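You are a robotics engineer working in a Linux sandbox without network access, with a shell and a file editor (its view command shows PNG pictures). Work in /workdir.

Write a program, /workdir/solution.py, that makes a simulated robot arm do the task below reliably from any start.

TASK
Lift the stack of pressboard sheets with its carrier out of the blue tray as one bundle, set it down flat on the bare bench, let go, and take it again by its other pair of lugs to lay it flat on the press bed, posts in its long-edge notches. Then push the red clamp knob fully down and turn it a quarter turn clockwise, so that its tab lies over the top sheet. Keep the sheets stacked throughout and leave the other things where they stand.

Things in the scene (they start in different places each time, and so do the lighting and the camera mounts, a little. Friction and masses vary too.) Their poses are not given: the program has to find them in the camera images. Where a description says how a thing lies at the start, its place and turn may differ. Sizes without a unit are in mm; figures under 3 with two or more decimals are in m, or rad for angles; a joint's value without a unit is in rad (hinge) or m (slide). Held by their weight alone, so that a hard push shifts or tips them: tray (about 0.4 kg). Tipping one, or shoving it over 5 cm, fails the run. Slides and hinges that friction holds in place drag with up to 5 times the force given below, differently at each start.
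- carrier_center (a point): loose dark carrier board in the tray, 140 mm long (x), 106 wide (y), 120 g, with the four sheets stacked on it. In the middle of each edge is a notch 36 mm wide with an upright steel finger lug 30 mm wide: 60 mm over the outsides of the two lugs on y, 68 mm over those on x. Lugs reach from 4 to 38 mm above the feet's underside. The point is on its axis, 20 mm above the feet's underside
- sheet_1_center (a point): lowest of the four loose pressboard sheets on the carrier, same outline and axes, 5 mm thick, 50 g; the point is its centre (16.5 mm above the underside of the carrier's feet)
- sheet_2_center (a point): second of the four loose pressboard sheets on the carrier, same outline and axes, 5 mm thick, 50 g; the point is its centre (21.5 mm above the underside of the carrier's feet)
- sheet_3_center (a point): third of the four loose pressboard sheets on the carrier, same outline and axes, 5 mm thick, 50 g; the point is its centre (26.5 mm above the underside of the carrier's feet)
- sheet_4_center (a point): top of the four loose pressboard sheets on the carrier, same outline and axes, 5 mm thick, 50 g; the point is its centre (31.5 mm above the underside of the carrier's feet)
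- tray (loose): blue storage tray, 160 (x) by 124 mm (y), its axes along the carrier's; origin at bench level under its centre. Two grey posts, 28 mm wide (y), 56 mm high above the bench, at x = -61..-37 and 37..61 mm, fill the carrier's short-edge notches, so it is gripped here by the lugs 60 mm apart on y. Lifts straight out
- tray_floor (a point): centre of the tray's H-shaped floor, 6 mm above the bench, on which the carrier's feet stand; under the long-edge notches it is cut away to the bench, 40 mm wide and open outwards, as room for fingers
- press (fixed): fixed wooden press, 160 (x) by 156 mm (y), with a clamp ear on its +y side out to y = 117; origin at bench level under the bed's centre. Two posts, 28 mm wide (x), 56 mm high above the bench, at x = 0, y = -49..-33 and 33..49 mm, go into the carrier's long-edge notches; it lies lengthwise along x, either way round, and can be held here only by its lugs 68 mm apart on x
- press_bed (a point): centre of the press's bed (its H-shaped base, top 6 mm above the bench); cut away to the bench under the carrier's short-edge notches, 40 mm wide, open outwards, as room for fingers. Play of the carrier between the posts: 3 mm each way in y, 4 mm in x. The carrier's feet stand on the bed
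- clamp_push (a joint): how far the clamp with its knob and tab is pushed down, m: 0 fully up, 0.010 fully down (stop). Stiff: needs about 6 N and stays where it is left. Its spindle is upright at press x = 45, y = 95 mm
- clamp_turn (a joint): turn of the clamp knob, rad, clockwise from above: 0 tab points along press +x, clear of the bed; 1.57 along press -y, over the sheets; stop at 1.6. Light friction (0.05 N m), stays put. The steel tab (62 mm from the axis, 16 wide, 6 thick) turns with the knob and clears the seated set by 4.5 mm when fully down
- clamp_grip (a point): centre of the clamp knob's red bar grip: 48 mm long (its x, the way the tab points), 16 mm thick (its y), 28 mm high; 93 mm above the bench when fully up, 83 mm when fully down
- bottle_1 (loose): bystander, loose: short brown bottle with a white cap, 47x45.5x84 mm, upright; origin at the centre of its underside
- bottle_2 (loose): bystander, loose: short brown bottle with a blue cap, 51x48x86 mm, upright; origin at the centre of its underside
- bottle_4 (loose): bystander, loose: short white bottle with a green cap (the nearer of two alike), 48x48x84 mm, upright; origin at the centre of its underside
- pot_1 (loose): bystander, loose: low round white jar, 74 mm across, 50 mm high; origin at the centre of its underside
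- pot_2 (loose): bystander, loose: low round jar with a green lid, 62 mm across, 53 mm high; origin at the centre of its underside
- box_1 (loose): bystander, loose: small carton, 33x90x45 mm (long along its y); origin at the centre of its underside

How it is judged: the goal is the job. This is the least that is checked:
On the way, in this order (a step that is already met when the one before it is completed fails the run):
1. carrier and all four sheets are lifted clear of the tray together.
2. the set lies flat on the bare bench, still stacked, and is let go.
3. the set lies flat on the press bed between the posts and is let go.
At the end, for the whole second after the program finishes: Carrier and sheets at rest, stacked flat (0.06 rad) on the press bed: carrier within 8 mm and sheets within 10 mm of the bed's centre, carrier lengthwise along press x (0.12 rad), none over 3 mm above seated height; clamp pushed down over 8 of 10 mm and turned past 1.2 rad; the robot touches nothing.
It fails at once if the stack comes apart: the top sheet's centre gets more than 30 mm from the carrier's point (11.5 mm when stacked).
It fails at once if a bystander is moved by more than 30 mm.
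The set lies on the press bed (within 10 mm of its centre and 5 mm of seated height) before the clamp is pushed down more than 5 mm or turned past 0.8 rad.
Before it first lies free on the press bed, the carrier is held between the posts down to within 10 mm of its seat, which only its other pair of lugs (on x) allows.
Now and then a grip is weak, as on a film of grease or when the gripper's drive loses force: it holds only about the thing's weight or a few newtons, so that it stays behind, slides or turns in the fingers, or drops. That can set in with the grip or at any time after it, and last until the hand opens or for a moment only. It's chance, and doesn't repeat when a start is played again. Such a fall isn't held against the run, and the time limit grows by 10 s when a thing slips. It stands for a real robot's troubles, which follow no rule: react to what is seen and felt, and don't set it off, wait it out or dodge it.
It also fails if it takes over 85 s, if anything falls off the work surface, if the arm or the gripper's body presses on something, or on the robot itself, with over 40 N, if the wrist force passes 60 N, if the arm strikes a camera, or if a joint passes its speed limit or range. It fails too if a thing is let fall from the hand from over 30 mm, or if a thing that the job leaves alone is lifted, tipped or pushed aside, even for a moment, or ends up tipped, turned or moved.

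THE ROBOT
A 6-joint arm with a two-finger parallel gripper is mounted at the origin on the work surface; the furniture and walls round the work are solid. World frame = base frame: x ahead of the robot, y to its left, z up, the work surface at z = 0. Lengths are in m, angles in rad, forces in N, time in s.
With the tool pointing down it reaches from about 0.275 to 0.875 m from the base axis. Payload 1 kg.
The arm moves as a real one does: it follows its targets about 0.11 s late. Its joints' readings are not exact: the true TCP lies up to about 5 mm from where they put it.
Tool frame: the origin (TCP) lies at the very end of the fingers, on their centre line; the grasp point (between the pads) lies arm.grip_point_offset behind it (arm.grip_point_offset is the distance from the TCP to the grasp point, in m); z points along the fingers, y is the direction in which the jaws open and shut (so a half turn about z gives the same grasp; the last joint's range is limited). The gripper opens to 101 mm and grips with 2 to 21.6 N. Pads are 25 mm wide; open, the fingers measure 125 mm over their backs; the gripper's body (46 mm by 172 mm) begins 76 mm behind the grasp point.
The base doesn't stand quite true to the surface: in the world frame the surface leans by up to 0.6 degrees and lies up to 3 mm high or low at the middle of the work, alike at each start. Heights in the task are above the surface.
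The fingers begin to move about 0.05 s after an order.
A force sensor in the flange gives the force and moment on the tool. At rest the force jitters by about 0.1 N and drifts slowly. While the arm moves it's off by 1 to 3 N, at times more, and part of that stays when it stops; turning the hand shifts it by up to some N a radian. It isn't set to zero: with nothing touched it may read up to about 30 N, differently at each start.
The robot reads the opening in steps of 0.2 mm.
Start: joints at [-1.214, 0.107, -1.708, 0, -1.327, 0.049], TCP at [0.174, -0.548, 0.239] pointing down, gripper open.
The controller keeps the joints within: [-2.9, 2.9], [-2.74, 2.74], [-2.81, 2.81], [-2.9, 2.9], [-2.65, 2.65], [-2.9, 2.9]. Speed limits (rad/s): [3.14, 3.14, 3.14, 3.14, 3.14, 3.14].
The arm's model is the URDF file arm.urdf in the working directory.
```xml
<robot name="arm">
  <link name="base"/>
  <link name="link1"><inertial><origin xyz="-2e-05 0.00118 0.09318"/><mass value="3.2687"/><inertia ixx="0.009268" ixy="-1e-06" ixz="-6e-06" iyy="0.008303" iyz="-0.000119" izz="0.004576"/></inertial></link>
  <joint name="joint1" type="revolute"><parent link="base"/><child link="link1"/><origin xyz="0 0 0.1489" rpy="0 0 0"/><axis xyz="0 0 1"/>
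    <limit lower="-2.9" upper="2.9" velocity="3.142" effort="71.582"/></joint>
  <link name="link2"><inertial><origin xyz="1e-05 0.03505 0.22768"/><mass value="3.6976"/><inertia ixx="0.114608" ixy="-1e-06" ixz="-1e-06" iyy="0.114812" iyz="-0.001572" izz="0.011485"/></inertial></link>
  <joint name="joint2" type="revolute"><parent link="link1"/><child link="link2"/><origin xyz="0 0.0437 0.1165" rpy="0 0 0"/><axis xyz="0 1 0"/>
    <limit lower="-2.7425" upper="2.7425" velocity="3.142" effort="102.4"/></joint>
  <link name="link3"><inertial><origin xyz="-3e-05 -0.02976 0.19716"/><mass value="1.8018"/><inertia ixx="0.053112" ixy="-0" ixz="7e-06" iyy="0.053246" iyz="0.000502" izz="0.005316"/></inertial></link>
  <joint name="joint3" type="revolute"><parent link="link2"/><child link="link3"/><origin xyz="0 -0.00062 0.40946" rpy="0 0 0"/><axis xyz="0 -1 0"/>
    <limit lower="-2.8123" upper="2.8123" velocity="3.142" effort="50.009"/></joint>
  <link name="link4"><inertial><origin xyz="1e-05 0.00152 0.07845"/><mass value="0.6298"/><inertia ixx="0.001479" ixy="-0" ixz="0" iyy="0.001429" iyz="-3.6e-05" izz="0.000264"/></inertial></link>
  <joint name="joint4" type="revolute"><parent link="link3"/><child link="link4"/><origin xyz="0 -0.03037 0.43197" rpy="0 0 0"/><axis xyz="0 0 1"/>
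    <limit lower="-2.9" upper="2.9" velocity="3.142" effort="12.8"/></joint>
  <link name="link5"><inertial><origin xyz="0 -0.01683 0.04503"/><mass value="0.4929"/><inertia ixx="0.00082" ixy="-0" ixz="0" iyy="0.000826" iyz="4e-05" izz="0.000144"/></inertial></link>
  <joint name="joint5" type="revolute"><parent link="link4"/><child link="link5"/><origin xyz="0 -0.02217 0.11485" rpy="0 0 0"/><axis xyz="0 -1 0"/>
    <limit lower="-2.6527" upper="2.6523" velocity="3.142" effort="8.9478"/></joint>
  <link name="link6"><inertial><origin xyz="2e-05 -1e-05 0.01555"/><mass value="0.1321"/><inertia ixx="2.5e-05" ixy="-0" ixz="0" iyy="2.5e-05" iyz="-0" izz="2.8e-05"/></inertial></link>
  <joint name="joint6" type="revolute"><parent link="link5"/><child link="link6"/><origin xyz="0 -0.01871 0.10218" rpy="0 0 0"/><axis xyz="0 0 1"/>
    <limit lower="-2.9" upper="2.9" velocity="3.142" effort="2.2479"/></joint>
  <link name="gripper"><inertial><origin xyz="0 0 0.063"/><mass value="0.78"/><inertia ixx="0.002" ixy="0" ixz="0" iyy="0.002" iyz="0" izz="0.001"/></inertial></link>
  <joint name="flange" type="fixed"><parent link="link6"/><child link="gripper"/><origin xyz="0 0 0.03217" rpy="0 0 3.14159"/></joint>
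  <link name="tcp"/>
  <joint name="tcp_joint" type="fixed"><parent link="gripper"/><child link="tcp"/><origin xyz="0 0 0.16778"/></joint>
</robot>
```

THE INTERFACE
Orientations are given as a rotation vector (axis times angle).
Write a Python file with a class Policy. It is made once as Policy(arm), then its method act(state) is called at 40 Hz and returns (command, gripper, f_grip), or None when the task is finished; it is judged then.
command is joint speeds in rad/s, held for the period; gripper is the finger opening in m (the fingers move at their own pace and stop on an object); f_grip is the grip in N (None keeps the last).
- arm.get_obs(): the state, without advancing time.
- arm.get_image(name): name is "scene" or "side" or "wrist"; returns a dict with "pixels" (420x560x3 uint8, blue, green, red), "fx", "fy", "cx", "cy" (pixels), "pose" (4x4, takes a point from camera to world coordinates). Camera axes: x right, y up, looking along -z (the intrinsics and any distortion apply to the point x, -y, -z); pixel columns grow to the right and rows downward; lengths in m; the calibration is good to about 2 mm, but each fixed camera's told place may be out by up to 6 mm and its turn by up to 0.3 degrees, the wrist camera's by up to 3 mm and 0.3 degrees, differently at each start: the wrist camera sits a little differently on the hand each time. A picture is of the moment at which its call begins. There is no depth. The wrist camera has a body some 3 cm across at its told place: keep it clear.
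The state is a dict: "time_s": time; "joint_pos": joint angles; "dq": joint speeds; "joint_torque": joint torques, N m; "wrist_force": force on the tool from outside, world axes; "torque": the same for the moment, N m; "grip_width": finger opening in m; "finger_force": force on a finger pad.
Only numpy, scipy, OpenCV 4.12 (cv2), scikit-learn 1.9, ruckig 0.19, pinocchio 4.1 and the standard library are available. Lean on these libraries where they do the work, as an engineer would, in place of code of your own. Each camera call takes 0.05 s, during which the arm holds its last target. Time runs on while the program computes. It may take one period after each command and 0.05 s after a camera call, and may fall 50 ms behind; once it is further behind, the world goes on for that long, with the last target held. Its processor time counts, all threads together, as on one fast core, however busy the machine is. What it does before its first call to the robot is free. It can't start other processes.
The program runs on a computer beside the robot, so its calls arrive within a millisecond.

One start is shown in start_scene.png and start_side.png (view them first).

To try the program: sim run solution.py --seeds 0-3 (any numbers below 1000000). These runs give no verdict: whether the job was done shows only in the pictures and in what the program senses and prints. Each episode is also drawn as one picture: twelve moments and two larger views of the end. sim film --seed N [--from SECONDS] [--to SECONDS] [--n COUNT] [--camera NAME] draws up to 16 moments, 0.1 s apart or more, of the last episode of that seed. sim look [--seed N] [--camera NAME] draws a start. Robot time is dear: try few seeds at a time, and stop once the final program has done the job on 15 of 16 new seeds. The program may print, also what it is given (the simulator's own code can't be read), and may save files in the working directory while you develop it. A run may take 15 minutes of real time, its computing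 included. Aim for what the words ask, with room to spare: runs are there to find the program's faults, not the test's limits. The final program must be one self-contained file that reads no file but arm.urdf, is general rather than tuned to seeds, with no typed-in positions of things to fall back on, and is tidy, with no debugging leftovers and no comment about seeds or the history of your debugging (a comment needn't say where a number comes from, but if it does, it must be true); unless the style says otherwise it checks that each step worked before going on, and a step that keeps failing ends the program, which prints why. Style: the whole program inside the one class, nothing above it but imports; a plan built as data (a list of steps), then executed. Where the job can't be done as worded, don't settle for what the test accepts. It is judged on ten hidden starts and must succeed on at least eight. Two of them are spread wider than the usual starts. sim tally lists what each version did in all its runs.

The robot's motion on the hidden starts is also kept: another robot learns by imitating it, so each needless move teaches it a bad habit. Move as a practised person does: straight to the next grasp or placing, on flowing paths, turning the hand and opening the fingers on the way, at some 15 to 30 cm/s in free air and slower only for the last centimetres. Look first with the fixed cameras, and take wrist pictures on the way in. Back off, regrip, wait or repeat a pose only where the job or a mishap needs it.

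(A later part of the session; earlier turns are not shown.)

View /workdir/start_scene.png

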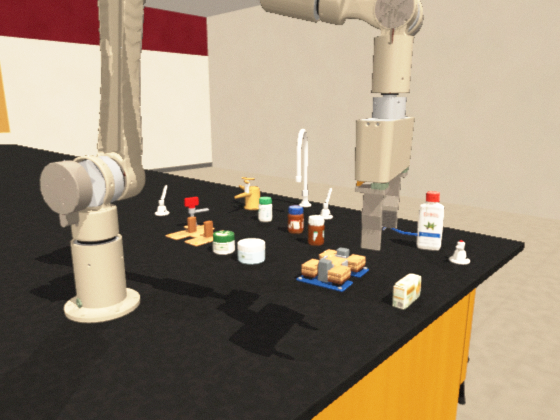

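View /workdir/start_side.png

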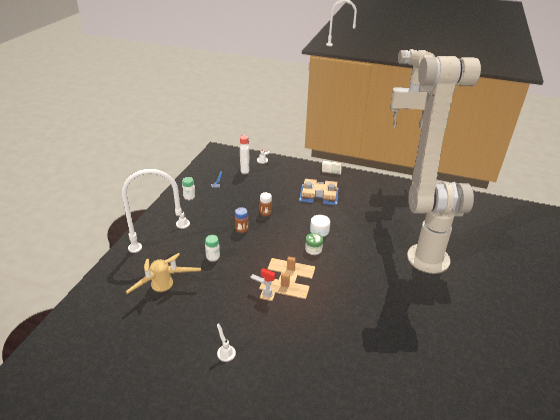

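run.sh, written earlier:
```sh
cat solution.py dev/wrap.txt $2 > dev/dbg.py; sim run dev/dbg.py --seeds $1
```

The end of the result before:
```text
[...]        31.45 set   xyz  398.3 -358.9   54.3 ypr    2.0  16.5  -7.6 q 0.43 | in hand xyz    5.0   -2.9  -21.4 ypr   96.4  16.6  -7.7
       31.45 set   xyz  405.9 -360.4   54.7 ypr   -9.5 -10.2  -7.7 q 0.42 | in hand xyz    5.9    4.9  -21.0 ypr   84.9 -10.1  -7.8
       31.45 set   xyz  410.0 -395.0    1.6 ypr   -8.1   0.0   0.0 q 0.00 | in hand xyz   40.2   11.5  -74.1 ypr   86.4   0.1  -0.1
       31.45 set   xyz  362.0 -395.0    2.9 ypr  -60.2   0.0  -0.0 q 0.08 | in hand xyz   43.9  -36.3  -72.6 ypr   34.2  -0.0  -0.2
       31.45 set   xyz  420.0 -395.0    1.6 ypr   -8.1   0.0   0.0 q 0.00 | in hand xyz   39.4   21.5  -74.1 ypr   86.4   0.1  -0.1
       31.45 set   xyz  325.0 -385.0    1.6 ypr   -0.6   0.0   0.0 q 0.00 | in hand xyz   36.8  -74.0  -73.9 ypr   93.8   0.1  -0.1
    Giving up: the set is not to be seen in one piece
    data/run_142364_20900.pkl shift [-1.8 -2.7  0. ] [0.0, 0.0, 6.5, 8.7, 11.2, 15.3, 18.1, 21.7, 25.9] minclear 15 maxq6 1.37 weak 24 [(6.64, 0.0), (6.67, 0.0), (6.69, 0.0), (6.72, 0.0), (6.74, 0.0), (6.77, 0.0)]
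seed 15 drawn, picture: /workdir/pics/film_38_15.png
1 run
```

```bash
cd /workdir && cat -n solution.py | sed -n 1,450p
```

```bash
cd /workdir && cat -n solution.py | sed -n 450,900p; cat dev/ed.py dev/run.sh dev/ends.py
```

```text
     1	import cv2
     2	import numpy as np
     3	import pinocchio as pin
     4	import ruckig
     5	from scipy.ndimage import distance_transform_edt, map_coordinates
     6	from scipy.optimize import least_squares
     7	from scipy.spatial.transform import Rotation
     8	
     9	
    10	class Policy:
    11	    """Moves a stack of sheets from its tray to a press, regripping on the bench, and clamps it.
    12	
    13	    Poses are 4x4 matrices. "The set" is the carrier with its sheets; its frame is on its axis at
    14	    the feet's underside. The hand's frame is at the TCP with z up, y along the jaws and x towards
    15	    the wrist camera. Steps are generators that yield once per control period.
    16	    """
    17	
    18	    class Mishap(Exception):
    19	        """A step did not do what it should."""
    20	
    21	    DT = 0.025
    22	    LAG = 0.105                          # how late the arm follows its targets
    23	    START = (-1.214, 0.107, -1.708, 0.0, -1.327, 0.049)      # the controller's first target
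    24	    SPEED = 0.29
    25	    TURN_SPEEDS = (1.8, 0.6, 0.6)
    26	    CREEP = 0.025
    27	    WRIST_RANGE = 2.70                   # usable range of the last joint
    28	    GRIP = 21.6
    29	    TRIES = 4
    30	    SPAN = {"y": 0.060, "x": 0.068}      # width over each pair of lugs
    31	    LUG_TURN = {"y": 0.0, "x": np.pi / 2}
    32	    JAW_ROOM = 0.018                     # extra opening round a thing
    33	    TIP_HEIGHT = 0.009                   # fingertips above the set's feet when gripping it
    34	    LUG_TOP = 0.038
    35	    POST_TOP = 0.056
    36	    FLOOR = 0.006                        # top of the tray's floor and of the press bed
    37	    SET_RADIUS = 0.088
    38	    TALLEST = 0.107                      # top of the knob, the tallest thing in the work area
    39	    BOTTLES = 0.086                      # the tallest bystanders
    40	    KNOB = (0.045, 0.095, 0.093)         # centre of the raised grip, in the press's frame
    41	    KNOB_DOWN = 0.083                    # its height when fully down
    42	    TAB_TOP = 0.061
    43	    KNOB_WIDTH = 0.016
    44	    HARDEST_PUSH = 33.0                  # more than the clamp's slide can drag
    45	    CELL = 0.005                         # cell of the bench maps
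    46	    MAP_X = np.arange(-0.10, 0.95, CELL)
    47	    MAP_Y = np.arange(-0.75, 0.80, CELL)
    48	
    49	    def __init__(self, arm):
    50	        self.arm = arm
    51	        self.robot = pin.buildModelFromUrdf("arm.urdf")
    52	        self.robot_data = self.robot.createData()
    53	        self.tcp = self.robot.getFrameId("tcp")
    54	        self.build_shapes()
    55	        self.state = None
    56	        self.camera_shift = np.zeros(3)  # correction of the wrist camera's place, hand frame
    57	        self.held = None                 # the set's pose in the hand
    58	        self.picked_at = None            # the hand's pose at its last grip on the set
    59	        self.span = None                 # width of what the fingers hold
    60	        self.seen_close = False          # the wrist camera has seen the set
    61	        self.centred = False             # the set lies where the y lugs centred it
    62	        self.been_on_bench = False
    63	        self.pressing = False            # the hand is touching something fixed
    64	        self.q_moved = False
    65	        self.stride = 1                  # periods by which the reference advances next
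    66	        # Each row: name, step, its arguments, and the recovery that picks the row to resume at.
    67	        self.plan = [
    68	            ("find the tray and the press", self.survey, (), None),
    69	            ("take the set by its y lugs", self.take_set, ("y",), self.recover_set),
    70	            ("set it down on the bench", self.lay_on_bench, (), self.recover_set),
    71	            ("take the set by its x lugs", self.take_set, ("x",), self.recover_set),
    72	            ("lay it in the press", self.lay_in_press, (), self.recover_set),
    73	            ("grip the knob", self.grip_knob, (), self.recover_knob),
    74	            ("push the knob down", self.push_knob, (), self.recover_knob),
    75	            ("turn the knob", self.turn_knob, (), self.recover_knob),
    76	            ("let go of the knob", self.leave_knob, (), self.recover_knob),
    77	        ]
    78	        self.program = self.execute()
    79	
    80	    def act(self, state):
    81	        if self.state is None:
    82	            self.start_servo(state)
    83	        self.state = state
    84	        try:
    85	            next(self.program)
    86	        except StopIteration:
    87	            return None
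    88	        return self.servo(), self.opening, self.GRIP
    89	
    90	    def execute(self):
    91	        names = [row[0] for row in self.plan]
    92	        failures = dict.fromkeys(names, 0)
    93	        index = 0
    94	        while index < len(self.plan):
    95	            name, step, arguments, recover = self.plan[index]
    96	            try:
    97	                yield from step(*arguments)
    98	                index += 1
    99	            except self.Mishap as why:
   100	                failures[name] += 1
   101	                print(f"{self.state['time_s']:.1f} s: could not {name}: {why}")
   102	                try:
   103	                    if failures[name] >= self.TRIES:
   104	                        raise self.Mishap(f"'{name}' keeps failing: {why}")
   105	                    if recover:
   106	                        index = names.index((yield from recover()))
   107	                except self.Mishap as reason:
   108	                    print(f"Giving up: {reason}")
   109	                    return
   110	        print("The set lies in the press and is clamped.")
   111	
   112	    # ------------------------------------------------------------------ steps
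   113	
   114	    def survey(self):
   115	        """Find the set, the press, the things in the way and a bare spot with the fixed cameras."""
   116	        yield
   117	        side, scene = views = [self.arm.get_image(name) for name in ("side", "scene")]
   118	        self.press_pose = self.locate(views, "press", 0.0, ("red", self.KNOB[2]))
   119	        self.set_pose = self.locate(views, "set", self.FLOOR, ("blue", self.FLOOR))
   120	        self.tray_pose = self.set_pose @ self.pose(z=-self.FLOOR)
   121	        self.knob_height, self.knob_turn = self.KNOB[2], 0.0
   122	        mismatch = self.set_pose[:3, 3] - self.search(scene, "set", self.set_pose, 0.01)[:3, 3]
   123	        if np.linalg.norm(mismatch) < 0.05:
   124	            scene["pose"] = self.pose(*mismatch) @ scene["pose"]
   125	        self.map_bench(self.height_map(views))
   126	
   127	    def take_set(self, lugs):
   128	        """Reach down to a pair of lugs, looking on the way in, grip them and start to lift."""
   129	        self.opening = self.SPAN[lugs] + self.JAW_ROOM
   130	        goal = self.nearer_way_round(self.set_pose @ self.pose(z=self.TIP_HEIGHT, yaw=self.LUG_TURN[lugs]))
   131	        grasp = np.linalg.inv(self.set_pose) @ goal
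   132	        if np.linalg.norm(goal[:2, 3] - self.flat[:2]) > 0.03:
   133	            self.aim(goal)
   134	            self.lift_to(max(self.TALLEST + 0.03, goal[2, 3] + 0.09))
   135	            yield from self.until(lambda: self.way_left() < 0.04)
   136	            yield from self.look_at_set()
   137	        tilt = self.tilt_of(self.set_pose)
   138	        hover = self.set_pose[2, 3] + self.LUG_TOP + 0.014 + 0.06 * tilt
   139	        if min(self.apart(self.tray_pose), self.apart(self.press_pose)) < 0.12:
   140	            hover = max(hover, self.POST_TOP + 0.016)
   141	        self.lift_to(hover, 0.15)
   142	        self.aim(self.along_fingers(self.set_pose @ grasp, hover))
   143	        yield from self.until(lambda: self.way_left() < 0.008 and self.z < hover + 0.045)
   144	        yield from self.look_at_set()
   145	        goal = self.set_pose @ grasp
   146	        self.aim(self.along_fingers(goal, self.z))
   147	        yield from self.until(lambda: self.way_left() < 0.003)
   148	        yield from self.reach_down(goal, 0.08 if tilt < 0.08 else 0.03)
   149	        yield from self.close(self.SPAN[lugs])
   150	        self.held, self.picked_at = np.linalg.inv(grasp), self.hand()
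   151	        self.lift_to(self.z + self.POST_TOP + 0.02, 0.12, jerk=1.5)
   152	        yield from self.until(lambda: self.hand()[2, 3] > self.picked_at[2, 3] + 0.011)
   153	        self.look_in_hand((yield from self.wrist_view()))
   154	        if self.held[2, 3] < -self.TIP_HEIGHT - 0.006:
   155	            raise self.Mishap("the set slides in the fingers")
   156	        if self.state["finger_force"] < self.GRIP / 3:
   157	            raise self.Mishap("the grip is weak")
   158	        if lugs == "y":
   159	            self.camera_shift[1] -= self.held[1, 3]      # the jaws have centred the set
   160	            self.held[1, 3] = 0.0
   161	
   162	    def lay_on_bench(self):
   163	        """Set it down at the bare spot, having made half the turn that the press calls for."""
   164	        yaws = np.arctan2(self.spot[1], self.spot[0]) + np.linspace(-2.3, 2.3, 93)
   165	        later = self.wrap(2 * (self.yaw_of(self.press_pose) - yaws)) / 2
   166	        goal = self.pose(*self.spot, 0.0, yaws[((yaws - self.flat[2]) ** 2 + later ** 2).argmin()])
   167	        yield from self.carry(goal, 0.02)
   168	        self.look_in_hand((yield from self.wrist_view()))
   169	        self.aim(self.pose(*self.spot, 0.0, self.yaw_of(goal @ self.held)) @ np.linalg.inv(self.held))
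   170	        yield from self.until(lambda: self.way_left() < 0.012)
   171	        if not (yield from self.seat(self.tray_pose[2, 3], 0.12, 0.012)):
   172	            raise self.Mishap("the set does not come to stand on the bench")
   173	        self.centred = self.been_on_bench = True
   174	        yield from self.release(self.LUG_TOP + 0.014, 0.030)
   175	
   176	    def lay_in_press(self):
   177	        """Line the set up over the posts, seen in one picture with them, and lower it."""
   178	        def seat_pose():
   179	            hand = self.press_pose @ self.pose(z=self.FLOOR) @ np.linalg.inv(self.held)
   180	            return self.nearer_way_round(hand, other=self.press_pose @ self.pose(z=self.FLOOR, yaw=np.pi)
   181	                                         @ np.linalg.inv(self.held))
   182	
   183	        def line_up(sure):
   184	            view = yield from self.wrist_view()
   185	            self.look_at_press(view, self.hand(view) @ self.held, sure)
   186	            yield
   187	            self.look_in_hand(view)
   188	            self.aim(seat_pose())
   189	
   190	        between_posts = self.apart(self.press_pose) < 0.006 and self.set_pose[2, 3] < self.POST_TOP - 0.02
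   191	        if not between_posts:
   192	            yield from self.carry(seat_pose(), 0.018)
   193	            yield from line_up(False)
   194	        for _ in range(self.TRIES):
   195	            if not between_posts:
   196	                yield from self.until(lambda: self.way_left() < 0.012)
   197	                hover = self.press_pose[2, 3] + self.POST_TOP + 0.012 - self.held[2, 3]
   198	                self.lift_to(hover, 0.10)
   199	                yield from self.until(lambda: self.way_left() < 0.002 and -0.004 < self.z - hover < 0.012)
   200	                yield from line_up(True)
   201	                yield from self.until(lambda: self.way_left() < 0.0015)
   202	            if (yield from self.seat(self.press_pose[2, 3] + self.FLOOR, 0.055, 0.012)):
   203	                break
   204	            print("The set caught on a post; lining it up again.")
   205	            between_posts = False
   206	        else:
   207	            raise self.Mishap("the set does not go down between the posts")
   208	        yield from self.release(self.TALLEST + 0.012, self.POST_TOP)
   209	
   210	    def grip_knob(self):
   211	        goal = self.nearer_way_round(self.knob_pose() @ self.pose(z=-0.003), self.knob_turn - np.pi / 2)
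   212	        grasp = np.linalg.inv(self.knob_pose()) @ goal
   213	        top = self.press_pose[2, 3] + self.TALLEST
   214	        self.lift_to(top + 0.018)
   215	        yield from self.until(lambda: self.z > top - 0.04)
   216	        self.aim(goal)
   217	        self.opening = self.KNOB_WIDTH + 2 * self.JAW_ROOM
   218	        yield from self.until(lambda: self.way_left() < 0.014)
   219	        view = yield from self.wrist_view()
   220	        self.look_at_press(view, self.set_pose, False)
   221	        yield
   222	        self.look_at_knob(view)
   223	        yield from self.reach_down(self.knob_pose() @ grasp, 0.08)
   224	        yield from self.close(self.KNOB_WIDTH)
   225	
   226	    def push_knob(self):
   227	        """Push until the stop is felt: at the end of the stroke the hand stalls and the force climbs."""
   228	        self.pressing = True
   229	        stop = self.hand()[2, 3] - (self.knob_height - self.KNOB_DOWN)
   230	        rest = self.state["wrist_force"][2]
   231	        self.lift_to(self.z - 0.06, 0.03)
   232	        left, forces = [], []
   233	        while True:
   234	            yield from self.wait(self.DT)
   235	            left.append(self.hand()[2, 3] - stop)
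   236	            forces.append(self.state["wrist_force"][2] - rest)
   237	            stalled = len(left) > 8 and left[-7] - left[-1] < 0.0008 and forces[-1] > max(forces[-7] + 4, 20.0)
   238	            stopped = forces[-1] > self.HARDEST_PUSH or (stalled and -0.002 < left[-1] < 0.0035)
   239	            if stopped or left[-1] < -0.005 or self.z_left() < 0.001:
   240	                break
   241	        self.rise.current_velocity = [0.0]
   242	        self.lift_to(self.hand()[2, 3] - 0.001, 0.08, jerk=20.0)     # unload the springy arm
   243	        if not stopped:
   244	            raise self.Mishap("the fingers slide down the knob")
   245	        self.knob_height = self.KNOB_DOWN
   246	
   247	    def turn_knob(self):
   248	        self.pressing = True
   249	        self.aim(self.pose(*self.flat[:2], 0.0, self.flat[2] + self.knob_turn - np.pi / 2))
   250	        yield from self.until(lambda: self.way_left() < 1e-4)
   251	        yield from self.wait(self.LAG)
   252	        self.knob_turn = np.pi / 2
   253	
   254	    def leave_knob(self):
   255	        yield from self.open(self.KNOB_WIDTH + 2 * self.JAW_ROOM)
   256	        self.lift_to(self.press_pose[2, 3] + self.TALLEST + 0.03)
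   257	        yield from self.until(lambda: self.z_left() < 0.001)
   258	        height = self.look_at_knob((yield from self.wrist_view()))
   259	        if height is None or height > self.KNOB_DOWN + 0.006 or self.knob_turn < 1.35:
   260	            raise self.Mishap("the tab is not seen down over the sheets")
   261	
   262	    # ------------------------------------------------------------------ recovery
   263	
   264	    def recover_set(self):
   265	        """Put down what is still held, find the set again, and say which grip comes next."""
   266	        hand = self.hand()
   267	        last = self.set_pose if self.held is None else hand @ self.held
   268	        self.aim(hand)
   269	        self.halt()
   270	        self.centred = False
   271	        if self.span:
   272	            last = yield from self.put_down()
   273	            self.halt()
   274	        yield from self.open(self.SPAN["x"] + self.JAW_ROOM)
   275	        high = self.POST_TOP + 0.025 if self.above_pick() else self.TALLEST + 0.02
   276	        self.lift_to(max(high, self.z))
   277	        yield from self.until(lambda: self.z > high - 0.03)
   278	        self.aim(self.pose(*last[:2, 3], 0.0, self.flat[2]))
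   279	        yield from self.until(lambda: self.z_left() < 0.002 and self.way_left() < 0.004)
   280	        yield from self.find_set(last)
   281	        on_bench = (self.set_pose[2, 3] - self.tray_pose[2, 3] < 0.008 and self.tilt_of(self.set_pose) < 0.06
   282	                    and min(self.apart(self.tray_pose), self.apart(self.press_pose)) > 0.19)
   283	        self.been_on_bench |= on_bench
   284	        by_x = self.been_on_bench and self.apart(self.tray_pose) > 0.05
   285	        return "take the set by its x lugs" if by_x else "take the set by its y lugs"
   286	
   287	    def put_down(self):
   288	        """Lower the set where it was picked up, or else at the bare spot. Returns where it is."""
   289	        try:
   290	            level = self.picked_at[2, 3]
   291	            if not self.above_pick():
   292	                level = self.tray_pose[2, 3] + self.TIP_HEIGHT
   293	                yield from self.carry(self.pose(*self.spot, 0.0, self.flat[2]), 0.005)
   294	            yield from self.lower(level - 0.003, 5.0, 0.06)
   295	        except self.Mishap as why:
   296	            print(f"While putting the set down: {why}")
   297	        return self.hand() @ self.held
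   298	
   299	    def above_pick(self):
   300	        return self.picked_at is not None and np.linalg.norm(self.flat[:2] - self.picked_at[:2, 3]) < 0.008
   301	
   302	    def recover_knob(self):
   303	        """Let go, rise, and see how the knob stands."""
   304	        self.aim(self.hand())
   305	        self.knob_turn = self.quarter_turn(self.yaw_of(self.press_pose) - self.flat[2])
   306	        self.halt()
   307	        yield from self.open(self.KNOB_WIDTH + 2 * self.JAW_ROOM)
   308	        self.lift_to(self.press_pose[2, 3] + self.TALLEST + 0.018)
   309	        yield from self.until(lambda: self.z_left() < 0.001)
   310	        self.knob_height = self.look_at_knob((yield from self.wrist_view())) or self.knob_height
   311	        return "grip the knob"
   312	
   313	    # ------------------------------------------------------------------ moves
   314	
   315	    def carry(self, goal, near):
   316	        """Carry the set in a low arc over whatever is in the way, until it is near the goal."""
   317	        start = self.flat[:2].copy()
   318	        along, feet = self.clearance(self.flat[:3], self.coordinates(goal)[:3])
   319	        needed = feet + self.tray_pose[2, 3] - self.held[2, 3]
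   320	        self.lift_to(needed[along < 0.14].max())
   321	        yield from self.until(lambda: self.z > (needed - 0.5 * along).max() - 0.016)
   322	        self.aim(goal)
   323	        while self.way_left() > near:
   324	            ahead = along - min(np.linalg.norm(self.flat[:2] - start), along[-1])
   325	            self.lift_to((needed - 0.5 * np.maximum(ahead - 0.14, 0))[ahead > -0.012].max())
   326	            yield from self.wait(self.DT)
   327	
   328	    def clearance(self, start, end):
   329	        """Distances along a straight carry between two (x, y, yaw), and the height the feet need there."""
   330	        path = np.linspace(start, end, 40)
   331	        along = np.linalg.norm(path[:, :2] - start[:2], axis=1)
   332	        things = self.things[np.linalg.norm(self.things[:, :2] - path[20, :2], axis=1) < along[-1] / 2 + 0.12]
   333	        tops = [things[self.within(things, self.pose(x, y, 0.0, yaw + self.yaw_of(self.held)), 0.084, 0.067), 2]
   334	                .max(initial=0.012) for x, y, yaw in path]
   335	        return along, np.array(tops) + 0.018
   336	
   337	    def seat(self, level, speed, tolerance):
   338	        """Lower the set until it is borne. Returns whether its feet then stand at the level."""
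   339	        height = level - self.held[2, 3]
   340	        touched = yield from self.lower(height - 0.018, 5.5, speed, height + 0.004)
   341	        self.set_pose = self.hand() @ self.held
   342	        self.set_pose[2, 3] = max(self.set_pose[2, 3], level - 0.003)
   343	        return touched and self.set_pose[2, 3] < level + tolerance
   344	
   345	    def reach_down(self, goal, speed):
   346	        if (yield from self.lower(goal[2, 3], 8.0, speed, goal=goal)):
   347	            raise self.Mishap("the fingers met something on the way down")
   348	
   349	    def lower(self, bottom, force, speed, creep_from=-1.0, goal=None):
   350	        """Go down, creeping below a height. Stops and returns True on contact."""
   351	        readings = []
   352	        if self.z > creep_from + 0.008 > bottom:
   353	            self.lift_to(creep_from, speed, arrive=-self.CREEP)
   354	        else:
   355	            self.lift_to(bottom, self.CREEP if creep_from > bottom else speed)
   356	        while self.z > bottom + 0.0002:
   357	            if self.z < creep_from + 0.001:
   358	                self.lift_to(bottom, self.CREEP + 0.01)
   359	            if goal is not None:
   360	                self.aim(self.along_fingers(goal, max(self.z - 0.2 * speed, bottom)))
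   361	            readings.append(self.state["wrist_force"][2])
   362	            if readings[-1] - np.median(readings) > force:
   363	                self.halt()
   364	                return True
   365	            yield from self.wait(self.DT)
   366	        return False
   367	
   368	    def close(self, span):
   369	        """Shut the fingers and check that they stop at the expected width."""
   370	        self.opening, self.pressing = 0.0, True
   371	        widths = []
   372	        while len(widths) < 6 or np.ptp(widths[-3:]) > 0.0003:
   373	            yield
   374	            widths.append(self.state["grip_width"])
   375	        if abs(widths[-1] - span) > 0.004:
   376	            raise self.Mishap(f"the fingers closed to {widths[-1] * 1000:.0f} mm")
   377	        self.span, self.pressing = widths[-1], False
   378	
   379	    def open(self, width):
   380	        """Open to a width, going on as soon as the fingers have let go."""
   381	        self.span = self.held = None
   382	        self.opening = width
   383	        clear = min(self.state["grip_width"] + 0.005, width - 0.002)
   384	        yield from self.until(lambda: self.state["grip_width"] > clear)
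   385	        self.pressing = False
   386	
   387	    def release(self, rise_to, clear):
   388	        """Let go of the set and rise, going on once the fingertips are clear of it."""
   389	        yield from self.open(self.span + self.JAW_ROOM)
   390	        self.lift_to(self.set_pose[2, 3] + rise_to)
   391	        yield from self.until(lambda: self.z > self.set_pose[2, 3] + clear)
   392	
   393	    def until(self, condition):
   394	        """Let the arm move on until the condition holds, watching the grip."""
   395	        deadline = self.state["time_s"] + 8.0
   396	        while not condition():
   397	            if self.state["time_s"] > deadline:
   398	                raise self.Mishap("a move did not finish")
   399	            yield
   400	            if self.span and abs(self.state["grip_width"] - self.span) > 0.005:
   401	                self.span = None
   402	                raise self.Mishap("the grip is lost")
   403	
   404	    def wait(self, seconds):
   405	        end = self.state["time_s"] + seconds - 1e-3
   406	        yield from self.until(lambda: self.state["time_s"] > end)
   407	
   408	    # ------------------------------------------------------------------ motion
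   409	
   410	    def start_servo(self, state):
   411	        """The reference is two jerk-limited motions: x, y, yaw, pitch, roll, and the height."""
   412	        at_start = np.abs(state["joint_pos"] - self.START).max() < 0.03
   413	        self.q = np.array(self.START if at_start else state["joint_pos"])
   414	        self.q_sent = self.q.copy()
   415	        self.trim = np.zeros(6)
   416	        self.history = []
   417	        self.opening = state["grip_width"]
   418	        hand = self.hand({"joint_pos": self.q})
   419	        self.flat, self.z = self.coordinates(hand), hand[2, 3]
   420	        self.glide, self.rise = ruckig.InputParameter(5), ruckig.InputParameter(1)
   421	        self.motions = [(ruckig.Ruckig(n, self.DT), given, ruckig.OutputParameter(n))
   422	                        for n, given in ((5, self.glide), (1, self.rise))]
   423	        self.glide.current_position = self.glide.target_position = self.flat
   424	        self.glide.synchronization = ruckig.Synchronization.Phase
   425	        self.glide.max_velocity = [self.SPEED, self.SPEED, *self.TURN_SPEEDS]
   426	        self.glide.max_acceleration = [0.7, 0.7, 7.0, 3.0, 3.0]
   427	        self.glide.max_jerk = [3.5, 3.5, 50.0, 30.0, 30.0]
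   428	        self.rise.current_position = [self.z]
   429	        self.lift_to(self.z)
   430	
   431	    def servo(self):
   432	        """Advance the reference and return the joint speeds that follow it."""
   433	        for _ in range(self.stride):
   434	            for generator, given, output in self.motions:
   435	                generator.update(given, output)
   436	                output.pass_to_input(given)
   437	        self.stride = 1
   438	        self.flat, self.z = np.array(self.glide.current_position), self.rise.current_position[0]
   439	        x, y, *angles = self.flat
   440	        turn = Rotation.from_euler("ZYX", angles).as_matrix() @ np.diag([1.0, -1.0, -1.0])
   441	        for _ in range(3):
   442	            jacobian = pin.computeFrameJacobian(self.robot, self.robot_data, self.q, self.tcp, pin.LOCAL_WORLD_ALIGNED)
   443	            tool = pin.updateFramePlacement(self.robot, self.robot_data, self.tcp)
   444	            error = np.r_[[x, y, self.z] - tool.translation, pin.log3(turn @ tool.rotation.T)]
   445	            self.q = self.q + np.linalg.solve(jacobian, error)
   446	        # While the arm is slow and free, an integrator takes out any steady following error.
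   447	        self.history = self.history[-round(self.LAG / self.DT):] + [self.q]
   448	        pace = np.abs(self.q - self.history[0]).max() / self.LAG + np.abs(self.state["dq"]).max()
   449	        if not self.pressing and pace < 0.2 and self.q_moved:
   450	            self.trim = np.clip(self.trim + self.DT * (self.history[0] - self.state["joint_pos"]), -0.02, 0.02)
```

```text
   450	            self.trim = np.clip(self.trim + self.DT * (self.history[0] - self.state["joint_pos"]), -0.02, 0.02)
   451	        self.q_moved |= pace > 0.2
   452	        target = np.clip(self.q + self.trim, self.robot.lowerPositionLimit + 0.03, self.robot.upperPositionLimit - 0.03)
   453	        speeds = (target - self.q_sent) / self.DT
   454	        speeds /= max(1.0, np.abs(speeds).max() / 2.7)
   455	        self.q_sent += speeds * self.DT
   456	        return speeds
   457	
   458	    def aim(self, goal):
   459	        """Head for the goal's place and turn, whatever its height. Slight tilts are ignored."""
   460	        target = self.coordinates(goal)
   461	        target[3:] *= np.abs(target[3:]) > 0.04
   462	        self.glide.target_position = target
   463	        way = np.abs(target[:2] - self.flat[:2])
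   464	        if np.linalg.norm(way) > 0.08:
   465	            self.glide.max_velocity = [*self.SPEED * np.maximum(way / np.linalg.norm(way), 0.5), *self.TURN_SPEEDS]
   466	
   467	    def lift_to(self, height, speed=0.2, arrive=0.0, jerk=3.0):
   468	        """Head for a height. The jerk is kept low because the arm sways when jolted."""
   469	        self.rise.target_position, self.rise.target_velocity = [height], [arrive]
   470	        self.rise.max_velocity, self.rise.max_acceleration, self.rise.max_jerk = [speed], [0.7], [jerk]
   471	
   472	    def halt(self):
   473	        """Stop going up or down at once, at the height the hand has reached."""
   474	        self.z = self.hand()[2, 3]
   475	        self.rise.current_position = [self.z]
   476	        self.rise.current_velocity = self.rise.current_acceleration = [0.0]
   477	        self.lift_to(self.z)
   478	        self.pressing = True
   479	
   480	    def way_left(self):
   481	        """How far the hand has still to go sideways, or its turn would move a point 6 cm out."""
   482	        left = np.array(self.glide.target_position) - self.flat
   483	        return max(np.linalg.norm(left[:2]), 0.06 * np.abs(left[2:]).max())
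   484	
   485	    def z_left(self):
   486	        return abs(self.rise.target_position[0] - self.z)
   487	
   488	    def nearer_way_round(self, goal, then_turn=0.0, other=None):
   489	        """Of a hand pose and its half turn, the nearer one that the last joint can do."""
   490	        def cost(option):
   491	            yaw = self.coordinates(option)[2]
   492	            wrist = yaw - np.arctan2(option[1, 3], option[0, 3])
   493	            wrist = max(abs(wrist), abs(wrist + then_turn))
   494	            return abs(yaw - self.flat[2]) + 0.4 * wrist + 10 * (wrist > self.WRIST_RANGE)
   495	        return min(goal, goal @ self.pose(yaw=np.pi) if other is None else other, key=cost)
   496	
   497	    def along_fingers(self, goal, height):
   498	        """The goal drawn back along the fingers to a height, if it is tilted."""
   499	        back = (height - goal[2, 3]) / goal[2, 2]
   500	        return goal @ self.pose(z=back) if self.tilt_of(goal) > 0.04 else goal
   501	
   502	    # ------------------------------------------------------------------ poses
   503	
   504	    @staticmethod
   505	    def pose(x=0.0, y=0.0, z=0.0, yaw=0.0):
   506	        return pin.SE3(pin.rpy.rpyToMatrix(0.0, 0.0, yaw), np.array([x, y, z], float)).homogeneous
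   507	
   508	    @staticmethod
   509	    def yaw_of(pose):
   510	        return np.arctan2(pose[1, 0], pose[0, 0])
   511	
   512	    @staticmethod
   513	    def tilt_of(pose):
   514	        return np.arccos(min(pose[2, 2], 1.0))
   515	
   516	    @staticmethod
   517	    def within(points, pose, half_x, half_y):
   518	        """Which points lie over a rectangle centred on a pose."""
   519	        return (np.abs((points[..., :2] - pose[:2, 3]) @ pose[:2, :2]) < (half_x, half_y)).all(-1)
   520	
   521	    @staticmethod
   522	    def wrap(angle):
   523	        return (angle + np.pi) % (2 * np.pi) - np.pi
   524	
   525	    def quarter_turn(self, angle):
   526	        """The knob's turn that puts its bar, either way round, nearest to an angle."""
   527	        return np.clip(self.wrap(2 * (angle - 0.8)) / 2 + 0.8, 0.0, 1.6)
   528	
   529	    def coordinates(self, pose):
   530	        """x, y, yaw, pitch and roll of a hand pose, the yaw within a half turn of its bearing."""
   531	        yaw, pitch, roll = Rotation.from_matrix(pose[:3, :3]).as_euler("ZYX")
   532	        bearing = np.arctan2(pose[1, 3], pose[0, 3])
   533	        return np.array([pose[0, 3], pose[1, 3], bearing + self.wrap(yaw - bearing), pitch, roll])
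   534	
   535	    def hand(self, view=None):
   536	        """The hand's pose now, or when the view was taken."""
   537	        pin.framesForwardKinematics(self.robot, self.robot_data, (view or self.state)["joint_pos"])
   538	        return self.robot_data.oMf[self.tcp].homogeneous @ np.diag([1.0, -1.0, -1.0, 1.0])
   539	
   540	    def apart(self, pose):
   541	        """How far the set was last seen from a pose, over the bench."""
   542	        return np.linalg.norm(self.set_pose[:2, 3] - pose[:2, 3])
   543	
   544	    def knob_pose(self):
   545	        return self.press_pose @ self.pose(*self.KNOB[:2], self.knob_height, -self.knob_turn)
   546	
   547	
   548	    # ------------------------------------------------------------------ shapes
   549	
   550	    def build_shapes(self):
   551	        """Boxes (x0, x1, y0, y1, z0, z1) and outline samples, from sizes in mm."""
   552	        def boxes(*rows):
   553	            return np.array(rows, float) / 1000
   554	
   555	        def mirrored(rows, signs=((1, 1), (1, -1), (-1, 1), (-1, -1))):
   556	            return [(*sorted((sx * r[0], sx * r[1])), *sorted((sy * r[2], sy * r[3])), *r[4:])
   557	                    for r in rows for sx, sy in signs]
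   558	
   559	        def outline(sides, low, high, signs):
   560	            """A side is (x0, y0, x1, y1, nx, ny). Rows: point if facing the camera, if not, normal."""
   561	            rows = []
   562	            for x0, y0, x1, y1, nx, ny in sides:
   563	                count = max(2, round(np.hypot(x1 - x0, y1 - y0) / 4))
   564	                for x, y in np.linspace((x0, y0), (x1, y1), count):
   565	                    rows += [[(sx * x, sy * y, low), (sx * x, sy * y, high), (1000 * sx * nx, 1000 * sy * ny, 0)]
   566	                             for sx, sy in signs]
   567	            return np.array(rows) / 1000
   568	
   569	        four, two, one = ((1, 1), (1, -1), (-1, 1), (-1, -1)), ((1, 1), (-1, -1)), ((1, 1),)
   570	        by_lugs = outline([(29, 2, 29, 11, 1, 0), (2, 25, 11, 25, 0, 1)], 38, 34, four)
   571	        by_lugs[:, 0] += 0.001 * by_lugs[:, 2]       # seen from outside, the lug hides the sheet's edge
   572	        self.shapes = {
   573	            "set": dict(
   574	                colour="wood", symmetry=np.pi,
   575	                body=boxes(*mirrored([(18, 70, 18, 53, 14, 34)]), (-29, 29, -25, 25, 14, 34)),
   576	                parts=boxes(*mirrored([(30, 34, -15, 15, 4, 33), (-15, 15, 26, 30, 4, 33)], two)),
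   577	                outline=np.r_[outline([(70, 21, 70, 50, 1, 0), (21, 53, 67, 53, 0, 1), (18, 33, 18, 50, -1, 0),
   578	                                       (37, 18, 67, 18, 0, -1)], 14, 34, four), by_lugs]),
   579	            "press": dict(
   580	                colour="wood", symmetry=2 * np.pi,
   581	                body=boxes(*mirrored([(-80, 80, 20, 78, 0, 6), (-14, 14, 33, 49, 6, 56)], two),
   582	                           (-28, 28, -20, 20, 0, 6), (23, 67, 78, 117, 0, 6)),
   583	                parts=boxes((29, 61, 79, 111, 6, 79), (19, 71, 85, 105, 77, 109), (45, 109, 85, 105, 42, 63)),
   584	                outline=np.r_[outline([(80, 24, 80, 74, 1, 0), (33, 20, 76, 20, 0, -1)], 0, 6, four),
   585	                              outline([(-76, -78, 76, -78, 0, -1), (-76, 78, 18, 78, 0, 1),
   586	                                       (27, 117, 63, 117, 0, 1)], 0, 6, one)]),
   587	            "knob": dict(
   588	                colour="red", symmetry=np.pi,
   589	                body=boxes((-24, 24, -8, 8, -14, 14)),
   590	                parts=boxes((-12, 12, -12, 12, -22, -14)),
   591	                outline=outline([(22.8, 1, 22.8, 4, 1, 0), (13, 7.6, 15, 7.6, 0, 1), (17, 7.6, 20, 7.6, 0, 1)],
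   592	                                -11, 13, four)),         # a little inside the bar, whose edges are rounded
   593	        }
   594	        self.tray_posts = boxes(*mirrored([(37, 61, -14, 14, 6, 56)], two))
   595	
   596	    def finger_boxes(self, width):
   597	        """The parts of the hand that the wrist camera sees, generously sized."""
   598	        half = width / 2 - 0.002
   599	        finger = [(-0.015, 0.015, half, half + 0.013, -0.001, 0.028), (-0.018, 0.018, half, half + 0.026, 0.028, 0.072),
   600	                  (-0.022, 0.022, half, half + 0.060, 0.066, 0.090)]
   601	        other = [(x0, x1, -y1, -y0, z0, z1) for x0, x1, y0, y1, z0, z1 in finger]
   602	        return np.array(finger + other + [(-0.025, 0.025, -0.09, 0.09, 0.085, 0.130)])
   603	
   604	    # ------------------------------------------------------------------ vision
   605	
   606	    @staticmethod
   607	    def project(view, points):
   608	        local = (points - view["pose"][:3, 3]) @ view["pose"][:3, :3]
   609	        depth = np.maximum(-local[..., 2], 1e-3)
   610	        return np.stack([view["cx"] + view["fx"] * local[..., 0] / depth,
   611	                         view["cy"] - view["fy"] * local[..., 1] / depth], -1)
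   612	
   613	    @staticmethod
   614	    def colour(view, name):
   615	        """How strongly each pixel shows the named colour."""
   616	        if name not in view:
   617	            blue, green, red = cv2.split(view["pixels"].astype(np.float32))
   618	            if name == "wood":
   619	                view[name] = np.minimum(red - blue, 3 * (green - blue))
   620	            elif name == "red":
   621	                view[name] = red - 2 * green + np.minimum(green - blue, 0)
   622	            else:
   623	                view[name] = blue - red
   624	        return view[name]
   625	
   626	    def mask(self, view, colour):
   627	        return np.clip((self.colour(view, colour) - 25) / 20, 0, 1)
   628	
   629	    def top_view(self, view, image, height, outside=0.0):
   630	        """The image as it falls on the bench map at the given height."""
   631	        corners = np.array([[0, 0], [0, 100], [100, 100], [100, 0]], np.float32) + [len(self.MAP_Y) / 2 - 50, 60]
   632	        points = np.c_[self.MAP_X[0] + corners[:, 1] * self.CELL, self.MAP_Y[0] + corners[:, 0] * self.CELL,
   633	                       np.full(4, height)]
   634	        warp = cv2.getPerspectiveTransform(np.float32(corners), np.float32(self.project(view, points)))
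   635	        return cv2.warpPerspective(image, warp, (len(self.MAP_Y), len(self.MAP_X)),
   636	                                   flags=cv2.INTER_LINEAR | cv2.WARP_INVERSE_MAP, borderValue=outside)
   637	
   638	    def locate(self, views, name, height, company=None, least=0.4):
   639	        """Pose of a thing lying flat at a height, wherever it is on the bench.
   640	
   641	        It is sought where wood shows together with its company, a colour at a height.
   642	        """
   643	        likely = np.abs(np.hypot(self.MAP_X[:, None], self.MAP_Y) - 0.55) < 0.35
   644	        for colour, level, blur in [("wood", height + 0.015, 8)] + ([(*company, 16)] if company else []):
   645	            seen = [self.top_view(view, self.mask(view, colour), level) for view in views]
   646	            likely = likely * cv2.GaussianBlur(np.prod(seen, axis=0) + 0.1 * np.mean(seen, axis=0), (0, 0), blur)
   647	        best = (least, None)
   648	        for _ in range(4):
   649	            i, j = np.unravel_index(likely.argmax(), likely.shape)
   650	            likely[max(i - 16, 0):i + 17, max(j - 16, 0):j + 17] = 0
   651	            for view in views:
   652	                guess = self.search(view, name, self.pose(self.MAP_X[i], self.MAP_Y[j], height), np.pi)
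   653	                pose, share = self.fit(view, name, guess, (0.02, 0.001, 0.001, 0.3), reaches=(3, 2))
   654	                if share > 0.65:
   655	                    return pose
   656	                if share > best[0]:
   657	                    best = share, pose
   658	        if best[1] is None:
   659	            raise self.Mishap(f"the {name} is not to be seen in one piece")
   660	        return best[1]
   661	
   662	    def search(self, view, name, guess, turn):
   663	        """The pose within 5 cm and a turn of the guess at which the outline best parts the colours."""
   664	        shape = self.shapes[name]
   665	        mask = cv2.copyMakeBorder(cv2.blur(self.mask(view, shape["colour"]), (2, 2)), 150, 150, 150, 150, 0)
   666	        shifts = np.c_[np.mgrid[-10:11, -10:11].reshape(2, -1).T * self.CELL, np.zeros(441)]
   667	        moves = self.project(view, guess[:3, 3] + shifts) - self.project(view, guess[:3, 3])
   668	        margin = max(1.5, np.abs(moves).max() / 12)
   669	        moves = np.rint(moves).astype(int) @ [1, mask.shape[1]]
   670	        turn = min(turn, shape["symmetry"] / 2)
   671	        best = (-1.0, guess)
   672	        for yaw in np.arange(-turn, turn, 0.13):
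   673	            pose = guess @ self.pose(yaw=yaw)
   674	            _, pixels, across = self.outline_in_view(view, shape, pose, [])
   675	            inner, outer = [np.rint(pixels + 150.5 + side * across).astype(int) @ [1, mask.shape[1]]
   676	                            for side in (-margin, margin)]
   677	            scores = (mask.take(inner + moves[:, None], mode="clip") - mask.take(outer + moves[:, None], mode="clip")).sum(1)
   678	            scores /= len(pixels) + 20
   679	            if scores.max() > best[0]:
   680	                best = scores.max(), self.pose(*shifts[scores.argmax()]) @ pose
   681	        return best[1]
   682	
   683	    def height_map(self, views):
   684	        """Upper bound on the height of things: the space in which no camera sees the dark bench."""
   685	        masks = []
   686	        for view in views:
   687	            pixels = cv2.GaussianBlur(view["pixels"], (3, 3), 0).astype(np.float32)
   688	            bright, dull = pixels.max(2), pixels.min(2)
   689	            bench = np.median(self.top_view(view, bright, 0.0)[70:150, 70:230])
   690	            masks.append(cv2.dilate(np.float32((bright > bench + 45) | (bright - dull > 30)), np.ones((5, 5))))
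   691	        heights = np.zeros((len(self.MAP_X), len(self.MAP_Y)))
   692	        standing = np.ones(heights.shape, bool)
   693	        for height in np.arange(0.0, self.BOTTLES, 0.01):
   694	            for view, mask in zip(views, masks):
   695	                standing &= self.top_view(view, mask, height, 1.0) > 0.5
   696	            heights[standing] = height + 0.006
   697	        return heights
   698	
   699	    def map_bench(self, heights):
   700	        """List what stands on the bench, and pick the bare spot with the shortest, lowest carries."""
   701	        cells = np.stack(np.meshgrid(self.MAP_X, self.MAP_Y, indexing="ij"), -1)
   702	        room = distance_transform_edt(heights == 0) * self.CELL - self.SET_RADIUS
   703	        # The tray's and the press's heights are known better than the cameras show them.
   704	        for pose, x, y, half_x, half_y, height in (
   705	                (self.tray_pose, 0.0, 0.0, 0.092, 0.076, self.FLOOR),
   706	                (self.tray_pose, 0.0, 0.0, 0.063, 0.016, self.POST_TOP),
   707	                (self.press_pose, 0.0, 0.0, 0.092, 0.090, self.FLOOR),
   708	                (self.press_pose, 0.0, 0.0, 0.016, 0.051, self.POST_TOP),
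   709	                (self.press_pose, 0.060, 0.098, 0.055, 0.025, self.TAB_TOP),
   710	                (self.press_pose, *self.KNOB[:2], 0.026, 0.014, self.TALLEST)):
   711	            heights[self.within(cells, pose @ self.pose(x, y), half_x, half_y)] = height
   712	        self.things = np.c_[cells[heights > 0], heights[heights > 0]]
   713	        over = cv2.dilate(np.float32(heights), cv2.getStructuringElement(cv2.MORPH_ELLIPSE, (35, 35)))
   714	        allowed = (room > 0.018) & (np.abs(np.linalg.norm(cells, axis=2) - 0.52) < 0.215)
   715	        allowed[::2] = allowed[:, ::2] = False
   716	        spots = cells[allowed]
   717	        cost = 6 * np.maximum(0.035 - room[allowed], 0)
   718	        for end in (self.tray_pose[:2, 3], self.press_pose[:2, 3]):
   719	            path = np.linspace(spots, end, 16)
   720	            index = np.rint((path - cells[0, 0]) / self.CELL).astype(int)
   721	            height = over[index[..., 0], index[..., 1]]
   722	            cost += np.linalg.norm(spots - end, axis=1) * (1 + 20 * height.mean(0)) + 8 * height[:-2].max(0)
   723	            cost += 200 * np.maximum(0.285 - np.linalg.norm(path, axis=2).min(0), 0)
   724	        if not len(spots):
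   725	            raise self.Mishap("there is no bare spot on the bench")
   726	        self.spot = spots[cost.argmin()]
   727	
   728	    def wrist_view(self):
   729	        """A wrist picture. The reference makes up the call's pause, half before and half after."""
   730	        self.stride = 2
   731	        yield
   732	        state = self.arm.get_obs()
   733	        view = dict(self.arm.get_image("wrist"), joint_pos=state["joint_pos"])
   734	        self.stride = 2
   735	        hand = self.hand(view)
   736	        view["pose"] = self.pose(*hand[:3, :3] @ self.camera_shift) @ view["pose"]
   737	        view["hidden_by"] = [(hand, self.finger_boxes(state["grip_width"]), False)]
   738	        yield
   739	        return view
   740	
   741	    @staticmethod
   742	    def blocked(eye, points, pose, boxes, beyond=False):
   743	        """Which rays from the eye meet a box before their point (or, with beyond, anywhere)."""
   744	        origin = (eye - pose[:3, 3]) @ pose[:3, :3]
   745	        rays = ((points - eye) @ pose[:3, :3])[:, None] + 1e-12
   746	        a, b = (boxes[:, ::2] - origin) / rays, (boxes[:, 1::2] - origin) / rays
   747	        enter, leave = np.minimum(a, b).max(2), np.maximum(a, b).min(2)
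   748	        return ((enter < leave) & (leave > 0) & (beyond | (enter < 1))).any(1)
   749	
   750	    def outline_in_view(self, view, shape, pose, hidden_by):
   751	        """The shape's silhouette points that should be visible, and their normals in the picture."""
   752	        eye, turn = view["pose"][:3, 3], pose[:3, :3]
   753	        facing, away, normals = shape["outline"].transpose(1, 0, 2)
   754	        local = np.where((((eye - pose[:3, 3]) @ turn - away) * normals).sum(1)[:, None] > 0, facing, away)
   755	        points, outward = local @ turn.T + pose[:3, 3], normals @ turn.T
   756	        by_lug = facing[:, 2] > away[:, 2]
   757	        hidden = self.blocked(eye, points + 0.002 * outward, pose, shape["body"], beyond=True) & ~by_lug
   758	        for where, boxes, beyond in [(pose, shape["parts"], False)] + view.get("hidden_by", []) + hidden_by:
   759	            hidden |= self.blocked(eye, points - 0.002 * outward, where, boxes)
   760	            hidden |= self.blocked(eye, points + 0.002 * outward, where, boxes, beyond) & ~(beyond & by_lug)
   761	        pixels = self.project(view, points)
   762	        tangent = self.project(view, points + 0.001 * np.cross(outward, turn[:, 2])) - pixels
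   763	        across = np.c_[tangent[:, 1], -tangent[:, 0]] / np.linalg.norm(tangent, axis=1)[:, None]
   764	        across *= np.sign(((self.project(view, points + 0.001 * outward) - pixels) * across).sum(1))[:, None]
   765	        height, width = view["pixels"].shape[:2]
   766	        seen = ~hidden & (pixels > 4).all(1) & (pixels < [width - 5, height - 5]).all(1)
   767	        return local[seen], pixels[seen], across[seen]
   768	
   769	    @staticmethod
   770	    def find_edges(image, pixels, across, reach):
   771	        """Offset along each normal to where the colour ends, and whether it was found."""
   772	        steps = np.arange(-reach - 3, reach + 3.1, 0.5)
   773	        line = pixels[:, None] + steps[:, None] * across[:, None]
   774	        profile = map_coordinates(image, [line[..., 1], line[..., 0]], order=1, mode="nearest")
   775	        fall = profile[:, 4:-8] - profile[:, 8:-4]
   776	        inner, outer = np.maximum(profile[:, :-12], profile[:, 4:-8]), profile[:, 12:]
   777	        score = np.clip(fall, 0, None) * ((inner > 30) & (outer < 0.5 * inner)) / (1 + (steps[6:-6] / reach) ** 2)
   778	        rows, best = np.arange(len(pixels)), score.argmax(1)
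   779	        around = np.clip(best[:, None] + np.arange(-3, 4), 0, fall.shape[1] - 1)
   780	        weights = np.clip(fall[rows[:, None], around] - 0.4 * fall[rows, best][:, None], 1e-6, None)
   781	        return (steps[6:-6][around] * weights).sum(1) / weights.sum(1), score[rows, best] > 8
   782	
   783	    def fit(self, view, name, guess, spread, hidden_by=(), reaches=(24, 12, 5, 2.5)):
   784	        """Fit a shape's outline to the picture. Returns its pose and the share of it that agrees.
   785	
   786	        The spread says how far the guess may be out: sideways, in height, in tilt and in yaw.
   787	        """
   788	        shape = self.shapes[name]
   789	        sigma = np.array(spread)[[0, 0, 1, 2, 2, 3]]
   790	        image = self.colour(view, shape["colour"])
   791	
   792	        def moved(change):
   793	            change = change * sigma
   794	            return pin.SE3(pin.exp3(change[3:]) @ guess[:3, :3], guess[:3, 3] + change[:3]).homogeneous
   795	
   796	        def misses(change):
   797	            pose = moved(change)
   798	            return ((self.project(view, local @ pose[:3, :3].T + pose[:3, 3]) - edges) * across).sum(1)
   799	
   800	        def residuals(change):
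   801	            miss = misses(change)
   802	            return np.r_[miss / np.sqrt(1 + (2 * miss / reach) ** 2) / (0.15 * reach), change]
   803	
   804	        change = np.zeros(6)
   805	        for reach in reaches:
   806	            local, pixels, across = self.outline_in_view(view, shape, moved(change), list(hidden_by))
   807	            offsets, found = self.find_edges(image, pixels, across, reach)
   808	            if found.sum() < 10:
   809	                return guess, 0.0
   810	            edges = (pixels + offsets[:, None] * across)[found]
   811	            local, across = local[found], across[found]
   812	            change = least_squares(residuals, change, method="lm", xtol=1e-3, ftol=1e-3, max_nfev=10).x
   813	        return moved(change), (np.abs(misses(change)) < 1.5).sum() / max(len(found), 24)
   814	
   815	    def fit_set(self, view, guess, spread, **options):
   816	        """Fit the set, leaving out what the tray's posts hide and what has the wooden press behind it."""
   817	        around = [(self.press_pose, self.shapes["press"]["body"], True)]
   818	        if np.linalg.norm(guess[:2, 3] - self.tray_pose[:2, 3]) < 0.1:
   819	            around.append((self.tray_pose, self.tray_posts, False))
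   820	        return self.fit(view, "set", guess, spread, around, **options)
   821	
   822	    def look_at_set(self):
   823	        """Refine the pose of the set where it lies, and learn from it what is out in the cameras."""
   824	        view = yield from self.wrist_view()
   825	        spread = (0.02, 0.006, 0.004 if self.tilt_of(self.set_pose) < 0.04 else 0.1, 0.15)
   826	        pose, share = self.fit_set(view, self.set_pose, spread)
   827	        if share < 0.65:
   828	            again = self.fit_set(view, self.search(view, "set", self.set_pose, np.pi), spread)
   829	            pose, share = max((pose, share), again, key=lambda result: result[1])
   830	        if share < 0.5:
   831	            raise self.Mishap("the set is not seen where it should be")
   832	        moved = pose[:3, 3] - self.set_pose[:3, 3]
   833	        if not self.seen_close:
   834	            # The fixed cameras are out by about as much for everything else they placed.
   835	            self.seen_close = True
   836	            self.tray_pose = pose @ self.pose(z=-self.FLOOR)
   837	            self.press_pose[:3, 3] += moved
   838	            self.things[:, :2] += moved[:2]
   839	            self.spot += moved[:2]
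   840	        elif self.centred:
   841	            # The jaws left the set centred along its y, so a difference there is the wrist camera's.
   842	            self.centred = False
   843	            towards_camera, axis = self.hand(view)[:3, 0], self.set_pose[:3, 1]
   844	            error = -(moved @ axis) / (towards_camera @ axis)
   845	            if abs(error) < 0.005:
   846	                self.camera_shift[0] += error
   847	                pose[:3, 3] += error * towards_camera
   848	        elif self.apart(self.tray_pose) < 0.005 and abs(pose[2, 3] - self.tray_pose[2, 3] - self.FLOOR) < 0.005:
   849	            self.tray_pose = pose @ self.pose(z=-self.FLOOR)
   850	        self.set_pose = pose
   851	
   852	    def find_set(self, last):
   853	        """Find the set after a mishap: near where it last was, at any height and tilt."""
   854	        view = yield from self.wrist_view()
   855	        spread, reaches = (0.02, 0.03, 0.2, 0.3), (20, 12, 8, 5, 3)
   856	        results = []
   857	        for height in (0.0, 0.028, 0.052):
   858	            start = self.pose(*last[:2, 3], self.tray_pose[2, 3] + height, self.yaw_of(last))
   859	            for guess in (start, self.search(view, "set", start, np.pi)):
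   860	                results.append(self.fit_set(view, guess, spread, reaches=reaches))
   861	            if max(share for _, share in results) > 0.85:
   862	                break
   863	        pose, share = max(results, key=lambda result: result[1])
   864	        if share < 0.55:
   865	            pose = self.locate([view, self.arm.get_image("side")], "set", self.tray_pose[2, 3], least=0.6)
   866	        if self.tilt_of(pose) > 0.6:
   867	            raise self.Mishap("the set lies too steeply to be taken")
   868	        if self.tilt_of(pose) < 0.12 and pose[2, 3] < self.tray_pose[2, 3] + 0.012:
   869	            # This low the carrier lies flat, even if a sheet does not.
   870	            flat = self.pose(*pose[:3, 3], self.yaw_of(pose))
   871	            pose, _ = self.fit_set(view, flat, (0.005, 0.005, 0.001, 0.05), reaches=(8, 4, 3))
   872	        self.set_pose = pose
   873	
   874	    def look_in_hand(self, view):
   875	        """Measure how the set sits in the fingers; it may have slid or swung about the jaws' axis."""
   876	        hand = self.hand(view)
   877	        for reaches in ((4, 3, 2.5), (24, 12, 5, 2.5)):
   878	            pose, share = self.fit_set(view, hand @ self.held, (0.005, 0.008, 0.002, 0.02), reaches=reaches)
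   879	            if share > 0.8:
   880	                break
   881	        for slid, swung in ((0.0, 0.0), (0.012, 0.0), (0.006, 0.2), (0.006, -0.2), (0.012, 0.4), (0.012, -0.4)):
   882	            if share > 0.7:
   883	                break
   884	            shift = pin.SE3(pin.rpy.rpyToMatrix(0.0, swung, 0.0), np.array([0.0, 0.0, -slid])).homogeneous
   885	            other, agrees = self.fit_set(view, hand @ shift @ self.held, (0.01, 0.015, 0.1, 0.02))
   886	            if agrees > share + 0.15:
   887	                pose, share = other, agrees
   888	        if share < 0.45:
   889	            raise self.Mishap("the set has shifted in the fingers")
   890	        self.held = np.linalg.inv(hand) @ pose
   891	
   892	    def look_at_press(self, view, set_pose, sure):
   893	        """Refine the press's pose from what the set leaves in view; if sure, it has to be seen."""
   894	        covered = [(set_pose, np.array([[-0.073, 0.073, -0.056, 0.056, 0.0, 0.038]]), False)]
   895	        view = dict(view, hidden_by=view["hidden_by"] + covered)
   896	        spread = (0.015, 0.004, 0.006, 0.1)
   897	        pose, share = self.fit(view, "press", self.press_pose, spread)
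   898	        if sure and share < 0.7:
   899	            pose, share = self.fit(view, "press", self.search(view, "press", self.press_pose, 0.2), spread)
   900	        if share >= 0.7:
def sub(a,b,f='solution.py'):
    s=open(f).read(); assert s.count(a)==1,(s.count(a),a); open(f,'w').write(s.replace(a,b))
def meth(name,new,f='solution.py'):
    import re
    s=open(f).read(); i=s.index('    def %s('%name); m=re.search(r'\n\n    (def |@|# ---)',s[i:]); j=i+m.start() if m else len(s)-1
    open(f,'w').write(s[:i]+new.strip('\n')+s[j:])
cat solution.py dev/wrap.txt $2 > dev/dbg.py; sim run dev/dbg.py --seeds $1
import sys,cv2,numpy as np
L=[cv2.putText(cv2.imread(f)[675:],f[5:],(300,440),0,.7,(255,255,255),2) for f in sys.argv[1:]];L=[cv2.resize(x,None,fx=.75,fy=.75,interpolation=3) for x in L];L+=[L[0]*0]*(len(L)%2)
cv2.imwrite('pics/ends.png',np.vstack([np.hstack(L[i:i+2]) for i in range(0,len(L),2)]))
```

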